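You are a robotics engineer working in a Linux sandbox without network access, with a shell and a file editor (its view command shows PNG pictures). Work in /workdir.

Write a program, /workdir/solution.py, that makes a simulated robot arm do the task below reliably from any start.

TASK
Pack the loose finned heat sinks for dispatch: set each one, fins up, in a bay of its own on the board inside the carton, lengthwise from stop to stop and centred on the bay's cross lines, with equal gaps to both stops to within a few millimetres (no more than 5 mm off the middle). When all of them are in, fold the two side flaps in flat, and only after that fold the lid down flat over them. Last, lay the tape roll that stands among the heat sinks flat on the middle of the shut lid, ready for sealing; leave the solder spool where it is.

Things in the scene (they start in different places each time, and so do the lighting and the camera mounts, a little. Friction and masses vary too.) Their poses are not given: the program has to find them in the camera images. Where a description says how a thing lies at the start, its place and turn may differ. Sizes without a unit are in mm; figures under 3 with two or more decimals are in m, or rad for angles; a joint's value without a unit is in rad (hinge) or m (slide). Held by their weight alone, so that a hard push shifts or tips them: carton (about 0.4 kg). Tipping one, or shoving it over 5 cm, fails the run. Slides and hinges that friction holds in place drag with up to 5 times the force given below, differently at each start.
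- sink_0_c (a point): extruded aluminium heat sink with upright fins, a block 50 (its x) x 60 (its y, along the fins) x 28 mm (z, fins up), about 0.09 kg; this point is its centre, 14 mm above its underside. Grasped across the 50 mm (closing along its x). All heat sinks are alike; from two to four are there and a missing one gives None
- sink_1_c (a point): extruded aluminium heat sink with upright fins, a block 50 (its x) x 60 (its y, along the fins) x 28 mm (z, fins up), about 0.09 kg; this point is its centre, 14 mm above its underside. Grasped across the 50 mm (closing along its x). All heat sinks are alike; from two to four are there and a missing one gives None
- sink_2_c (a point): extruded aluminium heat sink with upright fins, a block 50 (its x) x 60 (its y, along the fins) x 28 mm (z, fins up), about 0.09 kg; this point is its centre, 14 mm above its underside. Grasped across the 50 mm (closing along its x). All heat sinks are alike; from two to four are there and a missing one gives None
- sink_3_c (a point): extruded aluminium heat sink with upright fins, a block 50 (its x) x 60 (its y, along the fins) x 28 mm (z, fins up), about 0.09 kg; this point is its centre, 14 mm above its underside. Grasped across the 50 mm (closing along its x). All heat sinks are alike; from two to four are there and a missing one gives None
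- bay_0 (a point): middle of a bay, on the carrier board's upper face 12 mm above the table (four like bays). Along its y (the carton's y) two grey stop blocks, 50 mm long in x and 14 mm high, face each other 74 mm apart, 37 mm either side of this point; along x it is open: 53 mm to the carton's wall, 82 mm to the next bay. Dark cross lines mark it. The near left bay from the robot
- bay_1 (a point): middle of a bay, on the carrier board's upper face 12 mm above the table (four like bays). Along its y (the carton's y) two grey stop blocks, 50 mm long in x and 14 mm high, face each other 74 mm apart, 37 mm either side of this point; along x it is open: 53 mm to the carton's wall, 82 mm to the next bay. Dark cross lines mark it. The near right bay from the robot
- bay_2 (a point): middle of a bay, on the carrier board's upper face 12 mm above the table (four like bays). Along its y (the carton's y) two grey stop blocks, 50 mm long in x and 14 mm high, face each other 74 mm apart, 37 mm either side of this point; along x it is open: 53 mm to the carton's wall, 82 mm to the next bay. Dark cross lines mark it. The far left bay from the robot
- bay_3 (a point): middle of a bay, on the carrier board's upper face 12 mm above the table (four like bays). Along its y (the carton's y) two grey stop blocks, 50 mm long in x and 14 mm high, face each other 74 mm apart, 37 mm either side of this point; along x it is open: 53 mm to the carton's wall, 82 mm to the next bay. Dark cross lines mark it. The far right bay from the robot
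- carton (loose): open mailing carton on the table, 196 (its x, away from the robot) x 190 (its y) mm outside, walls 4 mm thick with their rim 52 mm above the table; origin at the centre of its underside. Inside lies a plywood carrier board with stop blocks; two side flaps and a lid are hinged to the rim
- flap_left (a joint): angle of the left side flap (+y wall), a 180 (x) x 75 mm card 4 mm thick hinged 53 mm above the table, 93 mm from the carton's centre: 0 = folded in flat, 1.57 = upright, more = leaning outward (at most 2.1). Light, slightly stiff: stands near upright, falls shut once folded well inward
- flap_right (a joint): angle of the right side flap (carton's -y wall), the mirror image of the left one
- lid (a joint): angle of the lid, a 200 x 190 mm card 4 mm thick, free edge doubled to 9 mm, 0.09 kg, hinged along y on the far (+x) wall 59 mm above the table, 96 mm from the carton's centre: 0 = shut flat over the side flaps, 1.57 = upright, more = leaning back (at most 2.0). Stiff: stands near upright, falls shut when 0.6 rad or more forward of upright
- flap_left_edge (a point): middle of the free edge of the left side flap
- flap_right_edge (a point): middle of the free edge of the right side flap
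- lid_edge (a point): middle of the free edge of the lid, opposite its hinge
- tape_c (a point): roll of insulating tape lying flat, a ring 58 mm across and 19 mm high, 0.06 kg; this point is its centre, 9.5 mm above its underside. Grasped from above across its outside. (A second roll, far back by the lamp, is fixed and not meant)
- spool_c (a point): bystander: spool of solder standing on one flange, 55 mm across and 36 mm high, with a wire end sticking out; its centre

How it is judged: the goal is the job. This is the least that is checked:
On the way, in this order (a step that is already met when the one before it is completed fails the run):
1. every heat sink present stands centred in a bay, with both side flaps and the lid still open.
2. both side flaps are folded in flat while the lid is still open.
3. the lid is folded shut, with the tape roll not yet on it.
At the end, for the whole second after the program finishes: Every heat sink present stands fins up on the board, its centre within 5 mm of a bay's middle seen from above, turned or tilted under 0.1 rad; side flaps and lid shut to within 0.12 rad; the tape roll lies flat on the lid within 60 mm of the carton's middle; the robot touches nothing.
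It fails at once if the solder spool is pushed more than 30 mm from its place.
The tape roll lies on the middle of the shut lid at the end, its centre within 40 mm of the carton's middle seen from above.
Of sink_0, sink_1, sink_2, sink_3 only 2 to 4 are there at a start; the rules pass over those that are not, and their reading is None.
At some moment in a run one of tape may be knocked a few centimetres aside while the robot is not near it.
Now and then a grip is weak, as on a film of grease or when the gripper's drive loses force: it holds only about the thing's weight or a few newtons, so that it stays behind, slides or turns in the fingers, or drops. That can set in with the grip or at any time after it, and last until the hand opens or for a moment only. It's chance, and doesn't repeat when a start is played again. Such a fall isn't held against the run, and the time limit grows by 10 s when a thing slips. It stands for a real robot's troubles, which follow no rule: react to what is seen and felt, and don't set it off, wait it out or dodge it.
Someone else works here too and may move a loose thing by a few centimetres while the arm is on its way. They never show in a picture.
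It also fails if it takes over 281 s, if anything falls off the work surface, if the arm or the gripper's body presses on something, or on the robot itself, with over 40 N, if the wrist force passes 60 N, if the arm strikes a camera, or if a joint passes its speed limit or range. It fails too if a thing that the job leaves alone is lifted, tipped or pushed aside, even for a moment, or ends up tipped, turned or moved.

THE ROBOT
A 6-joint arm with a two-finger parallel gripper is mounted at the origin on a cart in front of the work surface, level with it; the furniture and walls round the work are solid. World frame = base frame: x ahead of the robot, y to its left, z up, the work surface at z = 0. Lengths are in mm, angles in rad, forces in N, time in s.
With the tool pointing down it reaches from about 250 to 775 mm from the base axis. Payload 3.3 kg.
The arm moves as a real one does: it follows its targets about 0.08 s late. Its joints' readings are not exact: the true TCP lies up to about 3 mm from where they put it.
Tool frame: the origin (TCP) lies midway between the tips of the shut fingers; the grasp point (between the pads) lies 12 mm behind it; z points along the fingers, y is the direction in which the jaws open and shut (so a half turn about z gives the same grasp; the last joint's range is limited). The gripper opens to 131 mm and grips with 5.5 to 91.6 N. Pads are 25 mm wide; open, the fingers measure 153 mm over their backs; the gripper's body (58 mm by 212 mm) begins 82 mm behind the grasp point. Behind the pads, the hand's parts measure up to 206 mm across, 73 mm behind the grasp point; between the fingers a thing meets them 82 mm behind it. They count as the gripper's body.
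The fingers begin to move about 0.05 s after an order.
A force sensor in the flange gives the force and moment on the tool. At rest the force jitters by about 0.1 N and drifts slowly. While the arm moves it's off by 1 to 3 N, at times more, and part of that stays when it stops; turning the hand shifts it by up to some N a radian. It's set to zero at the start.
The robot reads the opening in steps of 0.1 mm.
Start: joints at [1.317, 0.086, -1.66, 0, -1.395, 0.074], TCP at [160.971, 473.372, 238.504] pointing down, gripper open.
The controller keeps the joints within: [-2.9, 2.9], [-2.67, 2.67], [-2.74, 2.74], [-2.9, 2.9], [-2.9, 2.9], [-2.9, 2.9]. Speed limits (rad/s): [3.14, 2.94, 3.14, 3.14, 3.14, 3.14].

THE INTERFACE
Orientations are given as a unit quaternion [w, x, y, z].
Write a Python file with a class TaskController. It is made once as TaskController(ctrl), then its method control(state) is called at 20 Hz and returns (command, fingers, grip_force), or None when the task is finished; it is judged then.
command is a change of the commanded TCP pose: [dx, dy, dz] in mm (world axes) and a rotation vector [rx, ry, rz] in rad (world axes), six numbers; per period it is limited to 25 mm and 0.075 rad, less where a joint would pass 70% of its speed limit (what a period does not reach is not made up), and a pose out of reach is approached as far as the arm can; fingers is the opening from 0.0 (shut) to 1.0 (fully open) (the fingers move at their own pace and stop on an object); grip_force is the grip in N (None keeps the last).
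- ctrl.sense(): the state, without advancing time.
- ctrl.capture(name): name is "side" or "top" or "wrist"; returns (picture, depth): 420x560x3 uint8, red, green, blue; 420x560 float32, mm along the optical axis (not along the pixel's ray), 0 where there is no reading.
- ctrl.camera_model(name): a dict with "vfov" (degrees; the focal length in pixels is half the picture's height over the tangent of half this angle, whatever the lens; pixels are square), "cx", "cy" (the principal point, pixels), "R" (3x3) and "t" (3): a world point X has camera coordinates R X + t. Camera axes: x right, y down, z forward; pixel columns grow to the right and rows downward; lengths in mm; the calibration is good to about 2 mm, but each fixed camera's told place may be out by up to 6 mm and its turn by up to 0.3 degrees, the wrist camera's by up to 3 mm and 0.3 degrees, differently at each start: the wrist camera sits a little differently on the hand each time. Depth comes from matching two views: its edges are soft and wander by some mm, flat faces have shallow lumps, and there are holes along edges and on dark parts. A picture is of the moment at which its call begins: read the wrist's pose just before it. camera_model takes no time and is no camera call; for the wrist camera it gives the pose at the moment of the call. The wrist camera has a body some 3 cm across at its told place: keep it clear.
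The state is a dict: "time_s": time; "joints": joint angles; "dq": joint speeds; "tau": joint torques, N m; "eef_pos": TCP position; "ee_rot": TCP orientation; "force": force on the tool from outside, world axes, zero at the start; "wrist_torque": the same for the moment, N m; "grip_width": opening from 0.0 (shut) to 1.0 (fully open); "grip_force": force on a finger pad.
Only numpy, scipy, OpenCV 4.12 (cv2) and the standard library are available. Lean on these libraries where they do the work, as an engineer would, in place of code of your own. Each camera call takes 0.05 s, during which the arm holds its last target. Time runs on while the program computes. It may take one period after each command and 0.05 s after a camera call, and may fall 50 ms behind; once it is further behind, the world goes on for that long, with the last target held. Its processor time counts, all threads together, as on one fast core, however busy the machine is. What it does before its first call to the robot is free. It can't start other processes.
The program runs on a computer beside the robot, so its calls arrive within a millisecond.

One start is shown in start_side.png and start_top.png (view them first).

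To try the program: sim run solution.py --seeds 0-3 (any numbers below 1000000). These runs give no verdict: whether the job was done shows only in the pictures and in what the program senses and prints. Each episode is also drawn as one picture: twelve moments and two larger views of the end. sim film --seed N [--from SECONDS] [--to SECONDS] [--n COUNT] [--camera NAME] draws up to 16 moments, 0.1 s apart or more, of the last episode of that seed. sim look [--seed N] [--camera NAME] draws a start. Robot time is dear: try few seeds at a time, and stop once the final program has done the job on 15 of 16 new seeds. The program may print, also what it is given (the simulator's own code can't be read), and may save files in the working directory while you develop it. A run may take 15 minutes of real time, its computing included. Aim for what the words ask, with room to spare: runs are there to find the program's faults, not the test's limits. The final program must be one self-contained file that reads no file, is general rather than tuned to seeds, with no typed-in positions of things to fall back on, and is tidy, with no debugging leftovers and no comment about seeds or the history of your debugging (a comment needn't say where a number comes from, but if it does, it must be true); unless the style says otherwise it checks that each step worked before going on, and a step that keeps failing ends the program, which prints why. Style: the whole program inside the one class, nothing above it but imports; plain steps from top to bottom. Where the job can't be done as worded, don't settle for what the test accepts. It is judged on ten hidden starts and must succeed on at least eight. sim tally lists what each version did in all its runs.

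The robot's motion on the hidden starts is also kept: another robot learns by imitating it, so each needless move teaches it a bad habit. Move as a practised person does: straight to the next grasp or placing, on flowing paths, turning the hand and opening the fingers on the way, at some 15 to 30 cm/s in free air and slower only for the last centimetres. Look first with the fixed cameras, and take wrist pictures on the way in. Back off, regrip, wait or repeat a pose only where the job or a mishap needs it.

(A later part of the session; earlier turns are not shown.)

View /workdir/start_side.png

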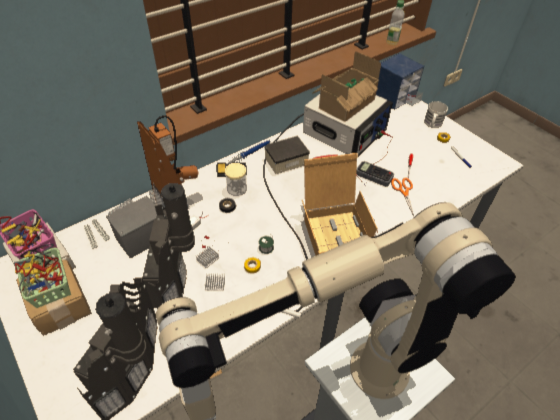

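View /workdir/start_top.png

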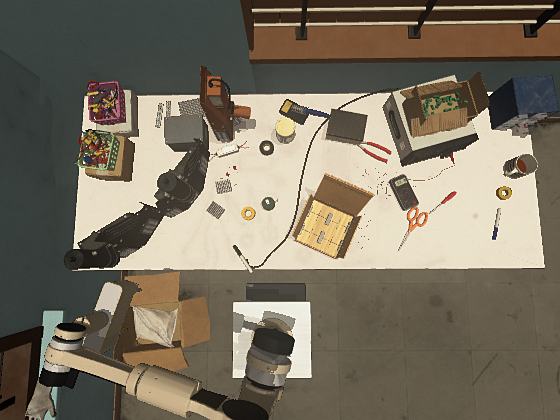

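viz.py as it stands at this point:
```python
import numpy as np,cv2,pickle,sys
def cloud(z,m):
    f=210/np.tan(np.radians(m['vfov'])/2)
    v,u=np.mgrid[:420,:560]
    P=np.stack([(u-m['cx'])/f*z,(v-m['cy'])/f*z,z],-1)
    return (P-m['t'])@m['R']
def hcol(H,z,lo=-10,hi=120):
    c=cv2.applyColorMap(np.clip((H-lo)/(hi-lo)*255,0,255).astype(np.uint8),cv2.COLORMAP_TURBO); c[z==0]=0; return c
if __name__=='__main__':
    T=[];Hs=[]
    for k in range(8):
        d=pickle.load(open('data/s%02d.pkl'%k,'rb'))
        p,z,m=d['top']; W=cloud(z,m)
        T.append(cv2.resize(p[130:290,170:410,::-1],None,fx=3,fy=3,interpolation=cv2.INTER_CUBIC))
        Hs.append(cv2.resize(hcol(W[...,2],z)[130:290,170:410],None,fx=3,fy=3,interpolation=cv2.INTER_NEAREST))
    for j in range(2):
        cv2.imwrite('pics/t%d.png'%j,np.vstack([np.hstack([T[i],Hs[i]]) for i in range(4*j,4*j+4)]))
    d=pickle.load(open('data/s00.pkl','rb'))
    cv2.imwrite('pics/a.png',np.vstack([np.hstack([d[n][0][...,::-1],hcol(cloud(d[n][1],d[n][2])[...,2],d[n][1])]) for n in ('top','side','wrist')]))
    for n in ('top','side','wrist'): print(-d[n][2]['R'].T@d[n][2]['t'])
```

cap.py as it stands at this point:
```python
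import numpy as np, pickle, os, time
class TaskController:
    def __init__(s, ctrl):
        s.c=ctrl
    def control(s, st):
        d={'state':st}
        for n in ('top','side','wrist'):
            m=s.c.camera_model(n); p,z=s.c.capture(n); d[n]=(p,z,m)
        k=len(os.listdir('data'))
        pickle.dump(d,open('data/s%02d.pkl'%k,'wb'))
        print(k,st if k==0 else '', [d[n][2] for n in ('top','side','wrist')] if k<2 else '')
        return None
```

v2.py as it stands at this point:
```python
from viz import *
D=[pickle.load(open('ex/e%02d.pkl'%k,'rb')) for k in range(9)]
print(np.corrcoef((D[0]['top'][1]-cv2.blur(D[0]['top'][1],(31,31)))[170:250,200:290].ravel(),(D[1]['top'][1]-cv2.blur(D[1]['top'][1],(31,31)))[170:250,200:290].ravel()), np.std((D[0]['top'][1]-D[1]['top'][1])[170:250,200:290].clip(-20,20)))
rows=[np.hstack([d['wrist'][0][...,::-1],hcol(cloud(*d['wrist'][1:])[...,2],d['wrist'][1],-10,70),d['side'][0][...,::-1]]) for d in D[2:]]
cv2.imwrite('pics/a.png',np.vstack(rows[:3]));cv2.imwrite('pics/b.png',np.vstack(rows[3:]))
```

```bash
cd /workdir; cat > solution.py <<'E'
from collections import deque
from itertools import product
from types import SimpleNamespace

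import cv2
import numpy as np
from scipy.spatial.transform import Rotation


class TaskController:
    """Packs the heat sinks, folds the flaps and the lid, and lays the tape roll on top.

    Lengths are in mm. A hand pose is [x, y, z, yaw, tilt, lean]: the hand points down, its
    camera on the side that yaw points to; tilt swings it along the jaws' line and lean about
    that line. A thing's yaw is the heading of its long side. The steps are generators that
    yield one command per period.
    """

    class Mishap(Exception):
        """A step went wrong and may be tried again."""

    class Failure(Exception):
        """The job cannot go on."""

    # The things, with places in the carton's own frame.
    SINK_WIDTH, SINK_LENGTH, SINK_HEIGHT = 50.0, 60.0, 28.0
    TAPE_WIDTH, TAPE_HEIGHT = 58.0, 19.0
    BOARD_TOP, STOP_TOP, RIM, LID_TOP = 12.0, 26.0, 52.0, 62.0
    FAR_BAYS = ((41.0, 45.0), (41.0, -45.0))
    NEAR_BAYS = ((-41.0, 45.0), (-41.0, -45.0))
    # Card: outward direction, hinge distance, hinge height, length, half width.
    CARDS = {"left flap": ((0, 1), 93.0, 53.0, 75.0, 90.0),
             "right flap": ((0, -1), 93.0, 53.0, 75.0, 90.0),
             "lid": ((1, 0), 96.0, 59.0, 200.0, 95.0)}

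    # The robot and its way of moving.
    PERIOD, REACH, FULL_OPENING, GRIP = 0.05, 775.0, 131.0, 40.0
    FAST, MEDIUM, SLOW, TURN_RATE = 270.0, 170.0, 70.0, 1.3
    BLEND = np.hanning(10)[1:-1] / np.hanning(10).sum()
    JAW_PLAY = 18.0
    OVER_FLAPS = 165.0
    MAX_MISHAPS = 6

    def __init__(self, ctrl):
        self.ctrl = ctrl
        self.steps = self.run()

    def control(self, state):
        self.state = state
        return next(self.steps, None)

    # ------------------------------------------------------------------ the job

    def run(self):
        try:
            self.start()
            self.survey()
            yield from self.pack_sinks()
            yield from self.fold_flaps()
            yield from self.fold_lid()
            yield from self.lay_tape()
            print("Done: heat sinks packed, carton shut, tape roll on the lid.")
        except (self.Failure, self.Mishap) as reason:
            print(f"Stopped: {reason}")
        yield from self.settle()

    def start(self):
        """Take up the present pose and measure how far sideways the wrist camera sits off."""
        self.sent_position = np.array(self.state["eef_pos"], float)
        self.sent_rotation = Rotation.from_quat(self.state["ee_rot"], scalar_first=True)
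        heading = self.sent_rotation.apply([1, 0, 0])
        self.goal = np.array([*self.sent_position, np.arctan2(heading[1], heading[0]), 0, 0])
        self.trail = deque([self.goal] * len(self.BLEND), len(self.BLEND))
        self.targets = deque([self.goal] * 3, 3)
        self.trim = np.zeros(3)
        self.opening = self.FULL_OPENING
        self.held_width = None
        self.rest_force = None
        self.camera_offset = 0.0
        self.mishaps = 0

        x, y, z = self.in_hand_frame(self.picture("wrist").points[::2, ::2].reshape(-1, 3)).T
        pads = (abs(x) < 9) & (z > -42) & (z < -14) & (abs(abs(y) - self.opening / 2) < 7)
        if min(np.sum(pads & (y > 0)), np.sum(pads & (y < 0))) < 20:
            raise self.Failure("the wrist camera does not show the finger pads")
        self.camera_offset = (np.median(y[pads & (y > 0)]) + np.median(y[pads & (y < 0)])) / 2

    def survey(self):
        """Find everything roughly with the top camera."""
        view = self.top_view()
        self.locate_carton(view)
        self.map_bench(view)
        self.sinks = self.find_sinks(view)
        self.tape = self.find_tape(view)
        self.sink_count = len(self.sinks)
        if not self.sinks or self.tape is None:
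            raise self.Failure("the heat sinks or the tape roll are not to be seen")

    def pack_sinks(self):
        while True:
            loose = [sink for sink in self.sinks if sink.bay is None]
            try:
                if loose:
                    yield from self.pack_one(loose)
                elif len(self.sinks) < self.sink_count:
                    yield from self.search_for_sinks()
                else:
                    self.add_sinks(self.find_sinks(self.top_view()))
                    if all(sink.bay for sink in self.sinks):
                        return
            except self.Mishap as mishap:
                yield from self.recover(mishap)

    def pack_one(self, loose):
        sink = min(loose, key=lambda sink: self.choose_grasp(sink).cost)
        grasp = yield from self.pick(sink)
        if grasp.direct:
            yield from self.set_in_bay(self.next_bay())
        else:
            yield from self.set_in_the_open(sink, grasp)

    def next_bay(self):
        """Use as few far bays as will do, and fill those first."""
        taken = [sink.bay for sink in self.sinks]
        near = [bay for bay in self.NEAR_BAYS if bay not in taken]
        far = [bay for bay in self.FAR_BAYS if bay not in taken]
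        waiting = self.sink_count - sum(bay is not None for bay in taken)
        strays = [self.to_carton(sink.position) for sink in self.sinks if sink.bay is None]
        for bay in far + near if waiting > len(near) else near + far:
            if all(abs(stray - bay).max() > 70 for stray in strays):
                return bay
        raise self.Failure("no bay is free")

    def pick(self, thing):
        """Reach for a heat sink or the tape roll, looking on the way in, and lift it."""
        grasp = self.choose_grasp(thing)
        self.opening = grasp.width + self.JAW_PLAY
        route = self.plan_route(self.above(grasp.pose, 110), thing)
        if not thing.seen_close and self.distance(route[-1]) > 250:
            yield from self.follow(route, leave=110)
            self.look()
            grasp = self.choose_grasp(thing, grasp)
            route = self.plan_route(self.above(grasp.pose, 110), thing)
        yield from self.follow(route)

        for height in (110, 55):
            yield from self.move(self.above(grasp.pose, height), self.MEDIUM)
            for _ in range(4):
                if not any(seen is thing for seen in self.look()):
                    yield from self.look_again_for(thing)
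                earlier, grasp = grasp, self.choose_grasp(thing, grasp)
                self.opening = grasp.width + self.JAW_PLAY
                change = abs(grasp.pose - earlier.pose)
                if change[:2].max() < 12 and change[3:].max() < 0.25:
                    break
                yield from self.follow(self.plan_route(self.above(grasp.pose, height), thing))
            else:
                raise self.Mishap(f"the {thing.name} keeps moving")
        if grasp.room < 1:
            raise self.Mishap(f"there is no room for the hand at the {thing.name}")

        yield from self.lower(self.above(grasp.pose, 30), grasp.pose)
        yield from self.close_on(grasp.width, thing.name)
        if thing is not self.tape:
            self.sinks = [sink for sink in self.sinks if sink is not thing]
        if self.over_carton(grasp.pose) and not self.lid_shut():
            yield from self.move(self.at_height(self.OVER_FLAPS), self.MEDIUM)
        else:
            yield from self.move(self.above(grasp.pose, 60), self.MEDIUM)
        return grasp

    def look_again_for(self, thing):
        """Take a wider look for a thing that the last picture did not show whole."""
        self.opening = self.FULL_OPENING
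        yield from self.move(self.at_height(self.OVER_FLAPS))
        yield from self.settle()
        if any(seen is thing for seen in self.look()):
            return
        if thing is self.tape:
            self.tape = None
        else:
            self.sinks = [sink for sink in self.sinks if sink is not thing]
            self.sink_count -= not thing.seen_close
        raise self.Mishap(f"the {thing.name} is not where it was seen")

    def set_in_bay(self, bay):
        """Carry the held heat sink over the flap and set it down, seeing it and the bay at once."""
        hold = SimpleNamespace(centre=np.array([0.0, 0.0, -2.0]), pitch=0.0)
        pose = self.bay_pose(bay, hold)
        yield from self.follow(self.plan_route(self.at_height(self.OVER_FLAPS + 10, pose)))

        for height in (self.OVER_FLAPS + 10, 90):
            yield from self.move(self.at_height(height, pose), self.MEDIUM)
            view = self.picture("wrist")
            if not self.refine_carton(view) and height > self.OVER_FLAPS:
                yield from self.settle()
                view = self.picture("wrist")
                if not self.refine_carton(view):
                    raise self.Failure("the bays' cross lines are not to be seen")
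            hold = self.measure_hold(view) or hold
            earlier, pose = pose, self.bay_pose(bay, hold)
            if abs(pose - earlier)[:2].max() > 12:
                yield from self.move(self.at_height(height, pose), self.MEDIUM)

        yield from self.lower(pose + [0, 0, 28, 0, 0, 0], pose)
        yield from self.release()
        yield from self.move(pose + [0, 0, 30, 0, 0, 0], self.MEDIUM)
        yield from self.move(self.at_height(self.OVER_FLAPS))
        self.look()
        if not any(sink.bay == bay for sink in self.sinks):
            raise self.Mishap("the heat sink does not stand centred in its bay")

    def bay_pose(self, bay, hold):
        """The hand pose that stands the held heat sink in a bay.

        Over a far bay the hand's body would meet the lid, so the hand tilts towards the robot
        and sets the sink on its near edge; the sink lies down as the fingers open.
        """
        lean = np.clip(-hold.pitch, -0.25, 0.25)
        for tilt in np.arange(0, 0.5, 0.02):
            pose = np.array([0, 0, 0, self.packing_yaw(), tilt, lean])
            hand = self.rotation(pose)
            sink = hand * Rotation.from_euler("y", -hold.pitch)
            to_edge = sink.apply([0, self.SINK_WIDTH / 2, self.SINK_HEIGHT / 2])
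            gap = 0.5 + self.SINK_LENGTH / 2 * abs(np.sin(hold.pitch + lean))
            edge = self.from_carton([bay[0] - self.SINK_WIDTH / 2, bay[1], self.BOARD_TOP + gap])
            pose[:3] = edge - to_edge - hand.apply(hold.centre)
            if self.clearance([pose], self.card_points("lid"))[0] > 7:
                break
        return pose

    def set_in_the_open(self, sink, grasp):
        """Move a hemmed-in heat sink to the nearest spot where it can be grasped squarely."""
        obstacles = self.obstacles()
        across = sink.yaw - grasp.pose[3]
        for distance, turn, heading in product(range(40, 400, 30), (0, 0.8, -0.8), range(12)):
            spot = sink.position[:2] + distance * self.direction(heading * np.pi / 6)
            if not self.bare_table(spot) or np.hypot(*spot) > self.REACH - 70:
                continue
            pose = grasp.pose + [*(spot - sink.position[:2]), 1.5 - sink.position[2], turn, 0, 0]
            square = np.array([*spot, 12, pose[3] + across, 0, 0])
            if (self.wrist_allows(pose) and np.hypot(*(obstacles[:, :2] - spot).T).min() > 60
                    and self.clearance([pose, square], obstacles).min() > 15):
                break
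        else:
            raise self.Failure("there is no free spot to regrip a hemmed-in heat sink")
        yield from self.follow(self.plan_route(self.above(pose, 60)))
        yield from self.lower(self.above(pose, 30), pose)
        yield from self.release()
        self.sinks.append(self.thing("heat sink", [*spot, 0], square[3], seen_close=True))
        yield from self.move(self.above(pose, 70), self.MEDIUM)

    def search_for_sinks(self):
        """Look for a dropped heat sink in the carton and on the bench."""
        pose = np.array([*self.from_carton([-20, 60, 230]), self.packing_yaw(), 0, 0])
        yield from self.follow(self.plan_route(pose))
        yield from self.settle()
        self.look()
        self.add_sinks(self.find_sinks(self.top_view()))
        if len(self.sinks) < self.sink_count:
            raise self.Failure("a heat sink is lost or no longer lies fins up")

    def recover(self, mishap):
        """Count a mishap, lift the hand clear and see how things lie now."""
        print(f"{self.state['time_s']:.1f} s: {mishap}")
        self.mishaps += 1
        if self.mishaps > self.MAX_MISHAPS:
            raise self.Failure(f"too many mishaps, the last one: {mishap}")
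        if self.held_width:
            yield from self.release()
        self.rest_force = None
        self.opening = max(self.opening, self.SINK_WIDTH + self.JAW_PLAY)
        height = self.OVER_FLAPS if self.over_carton(self.goal) else 110
        yield from self.move(self.at_height(max(height, self.goal[2])), self.MEDIUM)
        yield from self.settle()
        self.look()

    def fold_flaps(self):
        """Sweep each side flap inward with the fingers' edges, from outside."""
        flaps = ["right flap", "left flap"]
        if self.to_carton(self.goal)[1] > 0:
            flaps.reverse()
        for _ in range(3):
            for flap in flaps:
                yield from self.sweep(flap, sideways=-20, half_thickness=13, end_angle=0.4)
            yield from self.move(self.carton_pose([-15, 35, 190]))
            self.measure_cards(self.picture("wrist"))
            flaps = [flap for flap in flaps if self.angles[flap] > 0.1]
            if not flaps:
                return
            self.refine_carton(self.picture("wrist"))
        raise self.Failure(f"the {flaps[0]} does not stay folded")

    def fold_lid(self):
        """Draw the lid forward from behind until it falls shut."""
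        self.opening = 0.0
        for _ in range(3):
            end_angle = 0.7 if self.angles["lid"] > 1.0 else 0.05
            yield from self.sweep("lid", sideways=20, half_thickness=12, end_angle=end_angle)
            yield from self.move(self.carton_pose([-35, 70, 170]), self.MEDIUM)
            self.measure_cards(self.picture("wrist"))
            if not self.lid_shut():
                yield from self.settle()
                self.measure_cards(self.picture("wrist"))
            if self.lid_shut():
                return
        raise self.Failure("the lid does not shut")

    def sweep(self, card, sideways, half_thickness, end_angle):
        """Reach over a card's free edge and bring the fingertips in on an arc about its hinge."""
        outward, hinge, hinge_height, length, _ = self.CARDS[card]
        angle, radius = self.angles[card], length - 24

        def pose(out, height):
            spot = (hinge + out) * np.array(outward) + sideways * np.abs(outward[::-1])
            return self.carton_pose([*spot, hinge_height + height])

        edge_out, edge_height = -length * np.cos(angle), length * np.sin(angle)
        behind = max(edge_out, -radius * np.cos(angle)) + half_thickness + 18
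        over = edge_height + 24
        now = (self.to_carton(self.goal) @ outward - hinge, self.goal[2] - hinge_height)
        if now[1] < over - 5:
            yield from self.move(pose(max(now[0], edge_out - half_thickness - 35), over))
        yield from self.move(pose(behind, over))
        yield from self.move(pose(behind, radius * np.sin(angle) + 3), self.MEDIUM)
        for step in np.linspace(min(angle, 1.4), min(angle, end_angle), 5):
            out, height = half_thickness - radius * np.cos(step), radius * np.sin(step) + 4
            yield from self.move(pose(out, height), self.MEDIUM)

    def lay_tape(self):
        while True:
            try:
                self.tape = self.tape_after_top_look()
                if self.tape_in_place():
                    return
                grasp = yield from self.pick(self.tape)
                yield from self.set_on_lid(grasp)
                if self.tape_in_place():
                    return
                raise self.Mishap("the tape roll does not lie on the middle of the lid")
            except self.Mishap as mishap:
                yield from self.recover(mishap)

    def tape_after_top_look(self):
        """The tape roll as last seen; the top camera is asked unless the wrist has just seen it."""
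        if self.tape and self.tape.seen_close and self.state["time_s"] - self.tape.time < 1:
            return self.tape
        tape = self.find_tape(self.top_view(frames=1)) or self.tape
        if tape is None:
            raise self.Failure("the tape roll is lost or no longer lies flat")
        return tape

    def set_on_lid(self, grasp):
        above_floor = grasp.pose[2] - self.tape.position[2]
        self.tape = None
        self.locate_shut_carton(self.top_view(frames=1))
        pose = grasp.pose.copy()
        pose[:3] = self.from_carton([0, 0, self.LID_TOP + above_floor + 1])
        if not self.wrist_allows(pose):
            pose[3] = np.clip(pose[3], *self.yaw_range(pose))
        yield from self.follow(self.plan_route(pose + [0, 0, 45, 0, 0, 0]))
        yield from self.lower(pose + [0, 0, 20, 0, 0, 0], pose)
        yield from self.release()
        yield from self.move(self.above(pose, 80), self.MEDIUM)
        yield from self.settle()
        self.look()

    def tape_in_place(self):
        return (self.tape is not None and self.tape.seen_close
                and np.hypot(*self.to_carton(self.tape.position)) < 25)

    # ------------------------------------------------------------------ grasps and routes

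    def choose_grasp(self, thing, earlier=None):
        """The grasp with room for the hand that takes the least moving and turning.

        A heat sink goes directly to its bay only from an upright grasp across its width; the
        other grasps serve to bring a hemmed-in one into the open.
        """
        turn_from = self.goal[3] if earlier is None else earlier.pose[3]
        if thing is self.tape:
            kinds = [(turn_from + turn, self.TAPE_WIDTH) for turn in np.arange(-8, 9) * np.pi / 8]
        else:
            kinds = [(thing.yaw + quarter * np.pi / 2, (self.SINK_WIDTH, self.SINK_LENGTH)[quarter % 2])
                     for quarter in range(-6, 7)]
        obstacles = self.obstacles(without=thing)
        obstacles = obstacles[np.hypot(*(obstacles[:, :2] - thing.position[:2]).T) < 260]
        stances = [(0, 0), (0, 0.3), (0, -0.3), (0, 0.55), (0, -0.55)]
        if thing is not self.tape and self.over_carton(thing.position):
            stances = [(tilt, 0) for tilt in (0, 0.12, -0.12, 0.24, -0.24, 0.36, -0.36)]

        grasps = []
        for tilt, lean in stances:
            for yaw, width in kinds:
                height = 6 if thing is self.tape else 12 + 10 * abs(tilt)
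                pose = np.array([*thing.position + [0, 0, height], yaw, tilt, lean])
                if not self.wrist_allows(pose):
                    continue
                room = self.clearance([pose], obstacles, width + self.JAW_PLAY)[0]
                direct = thing is self.tape or (width == self.SINK_WIDTH and lean == 0)
                turning = abs(yaw - turn_from) * (1 if earlier is None else 2)
                if thing is not self.tape:
                    turning += abs(yaw - self.packing_yaw())
                cost = (turning + self.distance(pose) / 300 + 4 * abs(lean) + 4 * abs(tilt)
                        + 10 * (not direct) + 0.3 * max(0, 15 - room) + 6 * max(0, 4 - room)
                        - 20 * self.over_carton(pose))
                grasps.append(SimpleNamespace(pose=pose, width=width, room=room, direct=direct, cost=cost))
            best = min(grasps, key=lambda grasp: grasp.cost)
            if best.direct and best.room > 6:
                break
        return best

    def plan_route(self, end, target=None):
        """Waypoints to a pose: straight if that is clear, else by the best single bend."""
        start = self.goal
        obstacles = self.obstacles(without=target)
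        low, high = np.minimum(start, end), np.maximum(start, end)
        obstacles = obstacles[(obstacles[:, 2] > low[2] - 40)
                              & np.all(abs(obstacles[:, :2] - (low + high)[:2] / 2)
                                       < (high - low)[:2] / 2 + 220, axis=1)]
        wanted = min(20, self.clearance([start, end], obstacles).min() - 2)
        span = end - start
        sideways = self.direction(np.arctan2(span[1], span[0]) + np.pi / 2)

        routes = [[end]]
        for share, aside, rise, turned in product((0.15, 0.4, 0.65, 0.85), (0, 50, -50, 110, -110, 180, -180),
                                                  (0, 40), (None, 0, 1)):
            bend = start + share * span
            bend[:2] += aside * sideways
            bend[2] = high[2] + rise
            if turned is not None:
                bend[3:] = start[3:] + turned * span[3:]
            if 280 < np.hypot(*bend[:2]) < self.REACH - 30:
                routes.append([bend, end])
        routes.sort(key=lambda route: sum(map(self.duration, np.diff([start, *route], axis=0))))

        best, most_room = None, -np.inf
        for route in routes:
            legs = zip([start, *route], route)
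            poses = np.vstack([np.linspace(a, b, 2 + int(8 * self.duration(b - a))) for a, b in legs])
            room = self.clearance(poses, obstacles).min()
            if room >= wanted:
                return route
            if room > most_room:
                best, most_room = route, room
        return best

    def clearance(self, poses, points, opening=None):
        """For each pose, the gap from the hand and its load to the nearest point; negative inside."""
        poses = np.array(poses)
        if not len(points):
            return np.full(len(poses), np.inf)
        jaw = (opening or self.opening) / 2
        frames = self.rotation(poses).as_matrix().astype(np.float32)
        local = (points[None] - poses[:, None, :3]).astype(np.float32) @ frames
        x, y, up = local[..., 0], abs(local[..., 1]), -local[..., 2]
        # Each part reaches upward without end, so the way down to the pose is covered too.
        parts = [(abs(x) - 12.5, y - jaw - 11, -up),
                 (abs(x) - 29, y - jaw - 38, 85 - up),
                 (abs(x) - 29, y - 106, 94 - up),
                 (abs(x - 60) - 35, y - 32, 165 - up),
                 (np.hypot(x, y) - 50, 200 - up)]
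        if self.held_width and opening is None:
            parts.append((abs(x) - 30, y - 30, -14 - up))
        return np.min([np.maximum.reduce(part).min(axis=1) for part in parts], axis=0)

    def obstacles(self, without=None):
        """Points on everything the hand must keep off."""
        groups = [self.fixed_points, self.wall_points(), *map(self.card_points, self.CARDS)]
        for thing in [*self.sinks, self.tape]:
            if thing is not None and thing is not without:
                groups.append(self.outline(thing))
        return np.vstack(groups)

    def outline(self, thing):
        if thing is self.tape:
            ring = self.direction(np.arange(20) * np.pi / 10).T * self.TAPE_WIDTH / 2
            return thing.position + np.c_[ring, np.full(20, self.TAPE_HEIGHT)]
        grid = np.array(list(product(np.linspace(-0.5, 0.5, 5), np.linspace(-0.5, 0.5, 5), [1])))
        top = grid * [self.SINK_LENGTH, self.SINK_WIDTH, self.SINK_HEIGHT]
        return thing.position + Rotation.from_euler("z", thing.yaw).apply(top)

    def wall_points(self):
        along = np.linspace(-1, 1, 13)
        sides = [np.c_[along, 0 * along + sign] for sign in (1, -1)]
        rim = np.vstack(sides + [side[:, ::-1] for side in sides]) * [95, 92]
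        return self.from_carton(np.c_[rim, np.full(len(rim), self.RIM)])

    def card_points(self, card):
        outward, hinge, hinge_height, length, half_width = self.CARDS[card]
        angle = self.angles[card]
        radius, along = np.meshgrid(np.linspace(0, length, int(length / 12)),
                                    np.linspace(-half_width, half_width, 9))
        radius, along = radius.reshape(-1, 1), along.reshape(-1, 1)
        spots = (hinge - 2 - radius * np.cos(angle)) * outward + along * outward[::-1]
        return self.from_carton(np.hstack([spots, hinge_height + radius * np.sin(angle)]))

    def yaw_range(self, pose):
        """The yaws that the last joint can give at a place, with some travel to spare."""
        base_angle = np.arctan2(pose[1], pose[0]) + np.arcsin(37 / np.hypot(*pose[:2]))
        return base_angle - 2.65, base_angle + 2.65

    def wrist_allows(self, pose):
        lowest, highest = self.yaw_range(pose)
        return lowest <= pose[3] <= highest

    # ------------------------------------------------------------------ motion

    def tick(self):
        """Send one period of the goal's moving average, which rounds corners and eases stops."""
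        self.trail.append(self.goal)
        target = self.BLEND @ np.array(self.trail)
        if np.linalg.norm((target - self.targets[0])[:3]) < 14 and self.contact_force() < 4:
            due = 0.6 * self.targets[1] + 0.4 * self.targets[2]
            self.trim += 0.15 * (due[:3] - self.state["eef_pos"])
        self.targets.append(target)

        shift = target[:3] + self.trim - self.sent_position
        turn = (self.rotation(target) * self.sent_rotation.inv()).as_rotvec()
        shift /= max(1, np.linalg.norm(shift) / 20)
        turn /= max(1, np.linalg.norm(turn) / 0.072)
        self.sent_position = self.sent_position + shift
        self.sent_rotation = Rotation.from_rotvec(turn) * self.sent_rotation
        yield np.r_[shift, turn], self.opening / self.FULL_OPENING, self.GRIP

        if self.held_width and self.jaw_width() < self.held_width - 10:
            self.opening, self.held_width = self.held_width + self.JAW_PLAY, None
            self.goal = self.targets[-1] + 2 * (self.targets[-1] - self.targets[-2])
            self.goal[2] = max(self.goal[2], self.targets[-1][2])
            raise self.Mishap("the load slipped out of the fingers")

    def move(self, pose, speed=FAST, leave=0.0):
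        """Lead the goal straight to a pose, or until it is within `leave` of it."""
        start = self.goal
        count = max(1, round(self.duration(pose - start, speed) / self.PERIOD))
        for step in range(1, count + 1):
            if self.distance(pose) < leave:
                return
            self.goal = start + (pose - start) * step / count
            yield from self.tick()
            if self.contact_force() > 12:
                yield from self.stop_on_contact()

    def follow(self, route, leave=0.0):
        for pose in route[:-1]:
            yield from self.move(pose)
        yield from self.move(route[-1], leave=leave)

    def settle(self):
        for _ in self.BLEND:
            yield from self.tick()
            if self.contact_force() > 12:
                yield from self.stop_on_contact()

    def lower(self, near, pose):
        """Come down to a pose, slowly and feeling for contact over the last stretch."""
        yield from self.move(near, self.MEDIUM)
        self.rest_force = self.state["force"][2]
        try:
            yield from self.move(pose, self.SLOW)
            yield from self.settle()
        except self.Mishap:
            touched_down = self.held_width and self.goal[2] - pose[2] < 12
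            if not touched_down:
                raise
        finally:
            self.rest_force = None

    def stop_on_contact(self):
        self.goal = np.r_[self.state["eef_pos"] + np.array([0, 0, 0.5]), self.targets[-1][3:]]
        self.trail.extend([self.goal] * len(self.BLEND))
        yield from self.tick()
        raise self.Mishap("the hand met something on its way down")

    def contact_force(self):
        return 0.0 if self.rest_force is None else self.state["force"][2] - self.rest_force

    def jaw_width(self):
        return self.state["grip_width"] * self.FULL_OPENING

    def close_on(self, width, name):
        self.opening = 0.0
        for step in range(20):
            before = self.jaw_width()
            yield from self.tick()
            if step > 2 and before - self.jaw_width() < 0.3:
                break
        if abs(self.jaw_width() - width) > 4:
            found = self.jaw_width()
            self.opening = max(width, found) + self.JAW_PLAY
            yield from self.settle()
            raise self.Mishap(f"the fingers shut to {found:.0f} mm on the {name}")
        self.held_width = width

    def release(self):
        self.opening, self.held_width = self.held_width + self.JAW_PLAY, None
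        for _ in range(12):
            yield from self.tick()
            if self.jaw_width() > self.opening - 5:
                return
        raise self.Failure("the fingers do not open")

    # ------------------------------------------------------------------ geometry

    @staticmethod
    def direction(angle):
        return np.array([np.cos(angle), np.sin(angle)])

    @staticmethod
    def rotation(pose):
        return Rotation.from_euler("ZXY", np.asarray(pose)[..., 3:] * [1, 1, -1] + [0, np.pi, 0])

    def duration(self, change, speed=FAST):
        return max(np.linalg.norm(change[:3]) / speed, np.linalg.norm(change[3:]) / self.TURN_RATE)

    def distance(self, pose):
        return np.linalg.norm(pose[:3] - self.goal[:3])

    def above(self, pose, distance):
        """The pose drawn back along the fingers."""
        return pose + [*self.rotation(pose).apply([0, 0, -distance]), 0, 0, 0]

    def at_height(self, height, pose=None):
        pose = self.goal if pose is None else pose
        return np.r_[pose[:2], height, pose[3:]]

    def in_hand_frame(self, points):
        return (points - self.eye.position) @ self.eye.frame

    def to_carton(self, points):
        """The carton-frame x and y of world points."""
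        c, s = self.direction(self.carton[2])
        return (np.asarray(points)[..., :2] - self.carton[:2]) @ np.array([[c, -s], [s, c]])

    def from_carton(self, points):
        turned = Rotation.from_euler("z", self.carton[2]).apply(points)
        return turned + [*self.carton[:2], self.carton_level]

    def packing_yaw(self):
        """Jaws along the carton's x, with the camera to the right, where it sees the bays early."""
        return self.carton[2] - np.pi / 2

    def carton_pose(self, point):
        return np.array([*self.from_carton(point), self.packing_yaw(), 0, 0])

    def over_carton(self, point):
        return abs(self.to_carton(point)).max() < 100

    def lid_shut(self):
        return self.angles["lid"] < 0.09

    def thing(self, name, position, yaw=0.0, seen_close=False):
        """A loose thing; its position is the middle of its underside."""
        return SimpleNamespace(name=name, position=np.array(position, float), yaw=yaw, bay=None,
                               seen_close=seen_close, time=self.state["time_s"])

    # ------------------------------------------------------------------ pictures

    def picture(self, camera, frames=1):
        """Colours and world points of a picture; points without a sound reading are NaN."""
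        model = self.ctrl.camera_model(camera)
        frame, origin = np.array(model["R"]), -np.array(model["t"]) @ model["R"]
        if camera == "wrist":
            state = self.ctrl.sense()
            hand = Rotation.from_quat(state["ee_rot"], scalar_first=True).as_matrix()
            self.eye = SimpleNamespace(position=np.array(state["eef_pos"]), frame=hand)
            origin = origin - self.camera_offset * hand[:, 1]
        colours, depths = zip(*[self.ctrl.capture(camera) for _ in range(frames)])
        depths = np.array([cv2.medianBlur(depth, 3) for depth in depths])
        depth = depths.mean(axis=0)
        steps = cv2.morphologyEx(depth, cv2.MORPH_GRADIENT, np.ones((3, 3)))
        depth[(depths.min(axis=0) == 0) | (steps > (25 if camera == "wrist" else 60))] = np.nan

        rows, columns = depth.shape
        focal = rows / 2 / np.tan(np.radians(model["vfov"]) / 2)
        right = ((np.arange(columns) - model["cx"]) / focal).astype(np.float32)
        down = ((np.arange(rows) - model["cy"]) / focal).astype(np.float32)[:, None]
        points = cv2.transform(cv2.merge([right * depth, down * depth, depth]), np.c_[frame.T, origin])
        return SimpleNamespace(colour=colours[0].astype(np.float32) + 1, points=points,
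                               frame=frame, origin=origin, focal=focal, centre=(model["cx"], model["cy"]))

    @staticmethod
    def is_yellow(colour):
        red, green, blue = np.moveaxis(colour, -1, 0)
        return (blue < 0.55 * green) & (green > 0.62 * red) & (green < 1.1 * red)

    @staticmethod
    def is_card(colour):
        red, green, blue = np.moveaxis(colour, -1, 0)
        return (red > 1.3 * blue) & (red > 1.1 * green) & (red < 2.2 * green)

    @staticmethod
    def thin_dark_lines(colour, size):
        grey = np.log(cv2.cvtColor(colour, cv2.COLOR_RGB2GRAY))
        return cv2.morphologyEx(grey, cv2.MORPH_BLACKHAT, np.ones((size, size)))

    @staticmethod
    def blobs(mask, least):
        """The pixel indices of each connected patch of at least so many pixels."""
        _, labels, stats, _ = cv2.connectedComponentsWithStats(mask.astype(np.uint8))
        for label, (left, top, width, height, area) in enumerate(stats):
            if label and area >= least:
                rows, columns = np.nonzero(labels[top:top + height, left:left + width] == label)
                yield rows + top, columns + left

    @staticmethod
    def fit_rectangle(points):
        """Centre, heading of the long side, length and width of a patch seen from above."""
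        heading = np.radians(cv2.minAreaRect(points[:, :2].astype(np.float32))[2])
        c, s = np.cos(heading), np.sin(heading)
        axes = np.array([[c, s], [-s, c]])
        low, high = np.percentile(points[:, :2] @ axes.T, [1, 99], axis=0)
        size = high - low
        return (low + high) / 2 @ axes, heading + np.pi / 2 * (size[1] > size[0]), size.max(), size.min()

    # ------------------------------------------------------------------ the top camera

    def top_view(self, frames=3):
        """The top camera's picture, levelled on the table, without the robot's own arm."""
        view = self.picture("top", frames)
        points = view.points
        sample = points[::4, ::4].reshape(-1, 3)
        sample = sample[(abs(sample[:, 2]) < 15) & (np.hypot(*sample[:, :2].T) < self.REACH + 100)]
        design, flat = np.c_[sample[:, :2], np.ones(len(sample))], slice(None)
        for _ in range(3):
            plane = np.linalg.lstsq(design[flat], sample[flat, 2], rcond=None)[0]
            flat = abs(design @ plane - sample[:, 2]) < 5
        points[..., 2] -= points[..., :2] @ plane[:2] + plane[2]

        hand = self.state["eef_pos"]
        share = np.clip(points[..., :2] @ hand[:2] / (hand[:2] @ hand[:2]), -1, 1)
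        beside_arm = np.linalg.norm(points[..., :2] - share[..., None] * hand[:2], axis=-1)
        radius = np.linalg.norm(points[..., :2], axis=-1)
        points[((beside_arm < 135) & (points[..., 2] > hand[2] - 15)) | (radius < 230)] = np.nan
        view.in_reach = radius < self.REACH
        return view

    def locate_carton(self, view):
        """The standing lid, the largest sheet of card in reach, gives the carton's pose."""
        height = view.points[..., 2]
        sheet = self.is_card(view.colour) & view.in_reach & (height > 135) & (height < 240)
        patch = max(self.blobs(sheet, 80), key=lambda patch: len(patch[0]), default=None)
        if patch is None:
            raise self.Failure("the open carton is not to be seen")
        lid = view.points[patch].astype(float)
        middle = lid.mean(axis=0)
        normal = np.linalg.svd(lid - middle, full_matrices=False)[2][2]
        normal *= np.sign(normal[:2] @ middle[:2])
        yaw, lean = np.arctan2(normal[1], normal[0]), -np.arcsin(normal[2])
        _, hinge, hinge_height, _, _ = self.CARDS["lid"]
        back = hinge - 2 + (middle[2] - hinge_height) * np.tan(lean)
        self.carton = np.array([*middle[:2] - back * self.direction(yaw), yaw])
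        self.carton_level = 0.0
        self.angles = {"left flap": np.pi / 2, "right flap": np.pi / 2, "lid": np.pi / 2 + lean}
        self.measure_cards(view, ("left flap", "right flap"), stride=1)

    def locate_shut_carton(self, view):
        """Follow the shut carton, should it have been moved."""
        top = self.is_card(view.colour) & (abs(view.points[..., 2] - self.LID_TOP) < 15)
        for patch in self.blobs(top & view.in_reach, 1000):
            centre, _, length, width = self.fit_rectangle(view.points[patch])
            if 175 < width and length < 215 and np.hypot(*self.to_carton(centre)) > 12:
                self.carton[:2] = centre

    def map_bench(self, view):
        """Note what stands taller than a heat sink, the carton aside, and where the table is bare."""
        x, y = np.moveaxis(self.to_carton(view.points), -1, 0)
        carton = (abs(y) < 145) & (x > -115) & (x < 200)
        height = view.points[..., 2]
        tall = (height > 26) & ~carton & (np.linalg.norm(view.points[..., :2], axis=-1) < self.REACH + 130)
        points = np.vstack([view.points[patch] for patch in self.blobs(tall, 25)] + [np.empty((0, 3))])
        points = points[np.argsort(-points[:, 2])]
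        cells = np.floor(points / [12, 12, 60])
        self.fixed_points = points[np.unique(cells, axis=0, return_index=True)[1]]
        table = cv2.blur((abs(height) < 20).astype(np.float32), (3, 3)) > 0.5
        dark = view.colour.max(axis=-1) < 0.3 * np.median(view.colour[table].max(axis=-1))
        bare = cv2.erode((table & ~dark).astype(np.uint8), np.ones((21, 21))) > 0
        self.bare_points = view.points[bare & (abs(height) < 20)][::3, :2]

    def bare_table(self, spot):
        return np.hypot(*(self.bare_points - spot).T).min(initial=np.inf) < 8

    def find_sinks(self, view):
        """Heat sinks on the bench: low, grey, finely striped rectangles."""
        cell, half = 4.0, 13
        x, y = np.meshgrid(np.arange(200, self.REACH + 40, cell),
                           np.arange(-self.REACH, self.REACH, cell), indexing="ij")
        grid = np.dstack([x, y, np.full_like(x, self.SINK_HEIGHT / 2)])
        seen = (grid - view.origin) @ view.frame.T
        pixels = (seen[..., :2] / seen[..., 2:] * view.focal + view.centre).astype(np.float32)

        def from_above(image):
            return cv2.remap(image.astype(np.float32), pixels, None, cv2.INTER_LINEAR)

        height = from_above(np.nan_to_num(view.points[..., 2]))
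        brightest, dimmest = view.colour.max(axis=-1), view.colour.min(axis=-1)
        table = np.median(brightest[view.in_reach & (abs(view.points[..., 2]) < 5)])
        grey = (dimmest > 0.6 * brightest) & (cv2.blur(brightest, (3, 3)) > 0.25 * table)
        stripes = from_above(np.minimum(self.thin_dark_lines(view.colour, 3) / 0.15, 1) * grey)
        grey = from_above(grey & (abs(view.points[..., 2] - 10) < 20))
        evidence = np.clip(height / 12, -0.3, 1) + stripes

        yaws = np.arange(18) * np.pi / 18
        u, v = np.mgrid[-half:half + 1, -half:half + 1] * cell
        inside, contrast = [], []
        for c, s in self.direction(yaws).T:
            outside = np.maximum(abs(c * u + s * v) - self.SINK_LENGTH / 2,
                                 abs(c * v - s * u) - self.SINK_WIDTH / 2)
            body = np.clip(0.5 - outside / cell, 0, 1)
            border = np.clip(2.5 - outside / cell, 0, 1) - body
            inside.append(body / body.sum())
            contrast.append(cv2.filter2D(evidence, -1, inside[-1] - border / border.sum()))
        score = np.max(contrast, axis=0)
        peaks = (score == cv2.dilate(score, np.ones((15, 15)))) & (score > 0.4)
        peaks &= (np.hypot(x, y) < self.REACH) & (abs(self.to_carton(grid)).max(axis=-1) > 115)

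        sinks = []
        for row, column in np.argwhere(peaks[half:-half, half:-half]) + half:
            best = np.argmax([layer[row, column] for layer in contrast])
            window = np.s_[row - half:row + half + 1, column - half:column + half + 1]
            mean_height, striped, greyness = (np.sum(image[window] * inside[best])
                                              for image in (height, stripes, grey))
            if 5 < mean_height < 24 and striped > 0.15 and greyness > 0.7:
                sinks.append(self.thing("heat sink", [x[row, column], y[row, column], 0], yaws[best]))
        return sinks

    def add_sinks(self, found):
        """Take up those heat sinks from the top camera that are not known yet."""
        for sink in found:
            if all(np.hypot(*(sink.position - known.position)[:2]) > 55 for known in self.sinks):
                self.sinks.append(sink)
        self.sink_count = max(self.sink_count, len(self.sinks))

    def find_tape(self, view):
        """The yellow ring of the right size within reach."""
        height = view.points[..., 2] - self.floor(view.points)
        for patch in self.blobs(self.is_yellow(view.colour) & view.in_reach & (height < 35), 50):
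            centre, _, length, width = self.fit_rectangle(view.points[patch])
            if 44 < width and length < 70 and np.median(height[patch]) > 7:
                return self.thing("tape roll", [*centre, self.floor(centre)])
        return None

    # ------------------------------------------------------------------ the wrist camera

    def floor(self, points):
        """The height of what a loose thing would stand on; NaN along the carton's walls."""
        x, y = np.moveaxis(abs(self.to_carton(points)), -1, 0)
        if self.lid_shut():
            inner = np.where((x < 96) & (y < 90), self.LID_TOP, np.nan)
        else:
            stop = (abs(x - 41) < 28) & (abs(y - 45) > 34)
            inner = np.where((x < 89) & (y < 86), np.where(stop, self.STOP_TOP, self.BOARD_TOP), np.nan)
        return np.where((x < 110) & (y < 106), inner, 0.0)

    def look(self):
        """Update what the wrist camera shows whole, and return those things."""
        view = self.picture("wrist")
        if self.over_carton(self.eye.position) and not self.lid_shut():
            self.refine_carton(view)
        points = view.points
        height = points[..., 2] - self.floor(points)
        ground = height[::4, ::4][abs(height[::4, ::4]) < 8]
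        level = np.median(ground) if ground.size else 0.0
        height -= level
        beyond_fingers = (points - self.eye.position) @ self.eye.frame[:, 2] > 4
        raised = ((height > 9) & (height < 62) & beyond_fingers).astype(np.uint8)
        raised = cv2.morphologyEx(raised, cv2.MORPH_OPEN, np.ones((2, 2)))
        joined = cv2.morphologyEx(raised, cv2.MORPH_CLOSE, np.ones((5, 5)))
        yellow = self.is_yellow(view.colour) & (height < 24) & self.bench_or_lid(points)

        seen = []
        for rows, columns in self.blobs(joined & yellow, 400):
            patch = points[rows, columns][raised[rows, columns] > 0]
            centre, _, length, width = self.fit_rectangle(patch)
            if 51 < width and length < 64:
                self.tape = self.tape or self.thing("tape roll", [*centre, 0])
                seen.append(self.update(self.tape, [*centre, self.floor(centre) + level], 0.0))
        for rows, columns in self.blobs(joined & ~yellow, 700):
            patch = points[rows, columns][raised[rows, columns] > 0]
            centre, yaw, length, width = self.fit_rectangle(patch)
            middle = patch[np.hypot(*(patch[:, :2] - centre).T) < 22, 2]
            if 55 < length < 70 and 45 < width < 57 and length - width > 5 and self.finned(middle):
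                base = self.BOARD_TOP * self.over_carton(centre) + level
                base = max(base, np.percentile(middle, 95) - self.SINK_HEIGHT)
                seen.append(self.update(self.track(centre, seen), [*centre, base], yaw))
        return seen

    def bench_or_lid(self, points):
        return self.lid_shut() | (abs(self.to_carton(points)).max(axis=-1) > 100)

    @staticmethod
    def finned(heights):
        return heights.size > 100 and np.subtract(*np.percentile(heights, [90, 10])) > 3

    def track(self, centre, taken):
        """The known heat sink that a sighting belongs to, or else a new one."""
        others = [sink for sink in self.sinks if not any(sink is thing for thing in taken)]
        sink = min(others, key=lambda sink: np.hypot(*(sink.position[:2] - centre)), default=None)
        reach = 40 if len(self.sinks) < self.sink_count else 65
        if sink is None or np.hypot(*(sink.position[:2] - centre)) > reach:
            sink = self.thing("heat sink", [*centre, 0])
            self.sinks.append(sink)
            self.sink_count = max(self.sink_count, len(self.sinks))
        return sink

    def update(self, thing, position, yaw):
        thing.position, thing.yaw = np.array(position, float), yaw
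        thing.seen_close, thing.time = True, self.state["time_s"]
        if thing is not self.tape:
            allowed = 4.5 if thing.bay else 3.5
            square = abs(np.sin(yaw - self.packing_yaw())) < 0.075
            flat = position[2] < self.BOARD_TOP + self.carton_level + 4
            thing.bay = next((bay for bay in self.FAR_BAYS + self.NEAR_BAYS if square and flat
                              and np.hypot(*(self.to_carton(position) - bay)) < allowed), None)
        return thing

    def refine_carton(self, view):
        """Fit the carton's pose to the bays' cross lines; False if too little of them shows."""
        cell, search = 2.0, 25
        local = self.to_carton(view.points)
        height = view.points[..., 2]
        board = (abs(height - self.BOARD_TOP) < 6) & (abs(local).max(axis=-1) < 140)
        board = cv2.erode(board.astype(np.uint8), np.ones((5, 5))) > 0
        lines = board & (self.thin_dark_lines(view.colour, 5) > 0.15)
        if lines.sum() < 50:
            return False

        # Coarse: slide and turn a plan of the board over what is seen.
        x, y = abs(np.mgrid[-47:48, -47:48] * cell)
        bare = (y < 91) & ~((abs(x - 41) < 25) & (abs(y - 45) > 37))
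        crosses = ((abs(x - 41) < 2) & (abs(y - 45) < 35)) | ((abs(y - 45) < 2) & (abs(x - 41) < 26))
        half = 47 + search

        def match(points, turn, plan):
            c, s = self.direction(turn)
            cells = np.rint(points @ np.array([[c, -s], [s, c]]) / cell).astype(int) + half
            image = np.zeros((2 * half + 1, 2 * half + 1), np.float32)
            image[tuple(np.clip(cells, 0, 2 * half).T)] = 1
            return cv2.matchTemplate(image, plan.astype(np.float32), cv2.TM_CCORR)

        turns = np.arange(-4, 5) * 0.04
        board_points, line_points = local[board][::3], local[lines]
        scores = np.array([match(board_points, turn, bare) + 4 * match(line_points, turn, crosses)
                           for turn in turns])
        best, row, column = np.unravel_index(scores.argmax(), scores.shape)
        turn, shift = turns[best], (np.array([row, column]) - search) * cell

        # Fine: least squares on the line pixels' distances from their lines.
        for gate in (4.0, 2.5, 1.8):
            c, s = self.direction(turn)
            turned = line_points @ np.array([[c, -s], [s, c]])
            off = turned - shift - np.sign(turned - shift) * self.FAR_BAYS[0]
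            lengthwise = (abs(off[:, 0]) < gate) & (abs(off[:, 1]) > 4) & (abs(off[:, 1]) < 34)
            crosswise = (abs(off[:, 1]) < gate) & (abs(off[:, 0]) > 4) & (abs(off[:, 0]) < 26)
            if min(lengthwise.sum(), crosswise.sum()) < 20:
                return False
            design = np.vstack([turned[lengthwise, 1:] * [0, 0, -1] + [1, 0, 0],
                                turned[crosswise, :1] * [0, 0, 1] + [0, 1, 0]])
            step = np.linalg.lstsq(design, np.r_[off[lengthwise, 0], off[crosswise, 1]], rcond=None)[0]
            shift, turn = shift + step[:2], turn + step[2]

        packed = [(sink, self.to_carton(sink.position)) for sink in self.sinks if sink.bay]
        self.carton[2] += turn
        self.carton[:2] = self.from_carton([*shift, 0])[:2]
        self.carton_level = np.median(height[lines]) - self.BOARD_TOP
        for sink, place in packed:
            sink.position = self.from_carton([*place, self.BOARD_TOP])
        self.measure_cards(view)
        return True

    def measure_cards(self, view, cards=CARDS, stride=3):
        """Read the angle of each card of which enough is in view."""
        points = view.points[::stride, ::stride][self.is_card(view.colour[::stride, ::stride])]
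        local = self.to_carton(points)
        for card in cards:
            outward, hinge, hinge_height, length, _ = self.CARDS[card]
            inward, up = hinge - local @ outward, points[:, 2] - self.carton_level - hinge_height
            radius, angle = np.hypot(inward, up), np.arctan2(up, inward)
            on_card = ((abs(local @ outward[::-1]) < 65) & (radius > 0.45 * length)
                       & (radius < 0.95 * length) & (angle > -0.15) & (angle < 2.2))
            if on_card.sum() > 30:
                face_angle = np.median(angle[on_card])
                thickness = 2 / np.median(radius[on_card])
                self.angles[card] = face_angle + (thickness if face_angle > 1.3 else -thickness)

    def measure_hold(self, view):
        """Where the heat sink sits between the fingers: its centre and its turn about the jaws' line."""
        x, y, z = self.in_hand_frame(view.points.reshape(-1, 3)[::2]).T
        sink = (abs(y) < 18) & (abs(x) < 50) & (z > -40) & (z < 26)
        x, z = x[sink], z[sink]
        if x.size < 500:
            return None
        edges = np.arange(x.min() + 4, x.max() - 8, 7.5)
        strips = [np.flatnonzero((x > edge) & (x < edge + 7.5)) for edge in edges]
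        tips = [strip[np.argsort(z[strip])[:len(strip) // 5]] for strip in strips if len(strip) > 50]
        if len(tips) < 4:
            return None
        slope, top = np.polyfit([x[tip].mean() for tip in tips], [z[tip].mean() for tip in tips], 1)
        pitch = np.arctan(slope)
        c, s = self.direction(pitch)
        along = np.percentile(c * x + s * z, 98) - self.SINK_LENGTH / 2
        down = c * top - 1 + self.SINK_HEIGHT / 2
        return SimpleNamespace(centre=np.array([c * along - s * down, 0, s * along + c * down]), pitch=pitch)
E
cat > off.py <<'E'
import pickle,numpy as np,cv2,time,sys
from solution import TaskController as T
from viz import hcol
np.set_printoptions(precision=2,suppress=True,linewidth=160)
class Fake:
    def __init__(s,d): s.d=d
    def sense(s): return s.d['state']
    def camera_model(s,n): return s.d[n][2]
    def capture(s,n): return s.d[n][0],s.d[n][1].copy()
def make(d):
    c=T(Fake(d)); c.state=d['state']; t=time.process_time(); c.start(); t1=time.process_time(); c.survey(); print('cpu',t1-t,time.process_time()-t1); return c
if __name__=='__main__':
  for k in range(7,-1,-1):
    c=make(pickle.load(open('data/s%02d.pkl'%k,'rb')))
    print(k,'off %.1f'%c.camera_offset,c.carton,{a:round(float(b),2) for a,b in c.angles.items()},'tape',c.tape.position,len(c.fixed_points),len(c.bare_points))
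    for s in c.sinks:
        t=time.process_time();g=c.choose_grasp(s);t1=time.process_time(); r=c.plan_route(c.above(g.pose,110),s); print('   ',s.position,round(s.yaw,2),g.pose,g.width,round(float(g.room),1),g.direct,len(r),'%.3f %.3f'%(t1-t,time.process_time()-t1))
  for k in range(2,9):
    d=pickle.load(open('ex/e%02d.pkl'%k,'rb')); c.ctrl.d=d; c.state=d['state']
    t=time.process_time(); S=c.look(); print(k,'%.3f'%(time.process_time()-t),[(s.name,s.position,round(s.yaw,2)) for s in S],c.carton,c.carton_level,{a:round(float(b),2) for a,b in c.angles.items()})
E
python3 off.py
```

```text
cpu 0.020137183000000114 0.46668703199999984
7 off 0.8 [ 440.73 -227.02   -0.37] {'left flap': 1.95, 'right flap': 1.82, 'lid': 1.7} tape [446.06  41.15   0.  ] 836 3778
    [424. 261.   0.] 2.79 [424.   261.    12.    -0.35   0.     0.  ] 50.0 22.2 True 1 0.003 0.008
    [568.   1.   0.] 1.57 [568.     1.    12.    -1.57   0.     0.  ] 50.0 31.9 True 1 0.002 0.010
    [588. 133.   0.] 2.09 [588.   133.    12.    -1.05   0.     0.  ] 50.0 49.7 True 2 0.002 0.032
    [684.  33.   0.] 2.44 [684.   33.   12.   -0.7   0.    0. ] 50.0 38.0 True 2 0.002 0.020
cpu 0.01348343899999982 0.4575712009999999
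6 off 2.1 [ 450.53 -291.93   -0.37] {'left flap': 1.57, 'right flap': 1.86, 'lid': 1.73} tape [541.25 119.25   0.  ] 822 3864
    [396. 237.   0.] 1.05 [396.   237.    12.     1.05   0.     0.  ] 50.0 57.3 True 1 0.002 0.007
    [544. -15.   0.] 1.4 [544.   -15.    12.    -1.75   0.     0.  ] 50.0 40.8 True 1 0.002 0.007
cpu 0.012888412999999765 0.424780449
5 off 1.4 [ 479.18 -253.53   -0.41] {'left flap': 2.04, 'right flap': 1.81, 'lid': 1.83} tape [399.53 301.95   0.  ] 871 4594
    [484.  53.   0.] 2.44 [484.   53.   12.   -0.7   0.    0. ] 50.0 42.3 True 1 0.002 0.007
    [604.   5.   0.] 1.05 [604.     5.    12.     1.05   0.     0.  ] 50.0 49.0 True 1 0.002 0.007
cpu 0.011780743000000093 0.3969196639999999
4 off 2.4 [ 452.64 -249.25   -0.36] {'left flap': 1.75, 'right flap': 1.99, 'lid': 1.86} tape [436.   239.02   0.  ] 837 5117
    [468.  77.   0.] 0.87 [468.    77.    12.     0.87   0.     0.  ] 50.0 51.4 True 1 0.002 0.006
    [596. -11.   0.] 0.0 [596. -11.  12.   0.   0.   0.] 50.0 32.5 True 1 0.002 0.007
    [604. 105.   0.] 2.09 [604.   105.    12.    -1.05   0.     0.  ] 50.0 47.3 True 2 0.002 0.027
cpu 0.012210765999999929 0.4065804970000002
3 off -0.7 [ 430.04 -214.4    -0.16] {'left flap': 1.86, 'right flap': 1.97, 'lid': 1.8} tape [560.88 129.87   0.  ] 828 4844
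    [448. 281.   0.] 1.57 [448.   281.    12.    -1.57   0.     0.3 ] 50.0 31.2 False 2 0.006 0.019
    [568.  25.   0.] 2.79 [568.    25.    12.    -0.35   0.     0.  ] 50.0 23.9 True 1 0.002 0.008
    [692.  49.   0.] 2.97 [692.    49.    12.    -0.17   0.     0.  ] 50.0 69.0 True 2 0.002 0.029
cpu 0.012761601000000233 0.4214732809999999
2 off 1.5 [ 404.99 -268.97   -0.26] {'left flap': 1.57, 'right flap': 1.83, 'lid': 1.79} tape [457.31 135.23   0.  ] 821 3893
    [440.  25.   0.] 1.05 [440.    25.    12.     1.05   0.     0.  ] 50.0 49.1 True 1 0.002 0.007
    [448. 265.   0.] 2.27 [448.  265.   12.    0.7   0.   -0.3] 60.0 40.0 False 1 0.006 0.008
    [568. 125.   0.] 1.57 [568.   125.    12.    -1.57   0.     0.  ] 50.0 36.7 True 2 0.002 0.017
    [576.   9.   0.] 2.79 [576.     9.    12.    -0.35   0.     0.  ] 50.0 33.1 True 1 0.002 0.007
cpu 0.012660740999999476 0.4352845140000001
1 off 2.0 [ 445.31 -324.74   -0.42] {'left flap': 1.84, 'right flap': 1.92, 'lid': 1.77} tape [646.77 161.3    0.  ] 790 4167
    [380. 365.   0.] 2.62 [380.   365.    12.    -0.52   0.     0.  ] 50.0 30.0 True 2 0.002 0.009
    [496. 101.   0.] 2.27 [496.   101.    12.    -0.87   0.     0.  ] 50.0 47.5 True 1 0.002 0.008
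    [544. -23.   0.] 1.22 [544.   -23.    12.    -1.92   0.     0.  ] 50.0 51.0 True 2 0.002 0.007
    [564. 221.   0.] 0.35 [564.   221.    12.    -1.22   0.     0.3 ] 60.0 22.8 False 2 0.005 0.033
cpu 0.012481171000000124 0.42830701000000015
0 off 2.4 [ 454.92 -234.19   -0.47] {'left flap': 1.87, 'right flap': 1.87, 'lid': 1.8} tape [656.76  80.56   0.  ] 819 5434
    [444.  37.   0.] 0.7 [444.   37.   12.    0.7   0.    0. ] 50.0 44.0 True 1 0.002 0.007
    [568. 121.   0.] 1.05 [568.   121.    12.     1.05   0.     0.  ] 50.0 23.2 True 2 0.002 0.012
2 0.049 [('heat sink', array([557.16, 110.69,  -0.86]), np.float64(1.09)), ('heat sink', array([432.27,  31.28,  -0.86]), np.float64(0.62))] [ 454.92 -234.19   -0.47] 0.0 {'left flap': 1.87, 'right flap': 1.87, 'lid': 1.8}
3 0.044 [('heat sink', array([557.3 , 114.92,  -0.02]), np.float64(1.08))] [ 454.92 -234.19   -0.47] 0.0 {'left flap': 1.87, 'right flap': 1.87, 'lid': 1.8}
4 0.047 [('heat sink', array([556.71, 114.26,   0.22]), np.float64(1.1))] [ 454.92 -234.19   -0.47] 0.0 {'left flap': 1.87, 'right flap': 1.87, 'lid': 1.8}
5 0.044 [] [ 454.92 -234.19   -0.47] 0.0 {'left flap': 1.87, 'right flap': 1.87, 'lid': 1.8}
6 0.180 [] [ 446.56 -231.67   -0.46] -0.4153738 {'left flap': 1.84, 'right flap': 1.82, 'lid': 1.83}
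7 0.469 [] [ 446.04 -232.06   -0.46] -0.014312744 {'left flap': 0.67, 'right flap': 1.82, 'lid': 0.33}
8 0.180 [] [ 446.93 -231.46   -0.46] -0.6377497 {'left flap': 1.84, 'right flap': 1.81, 'lid': 1.83}
```

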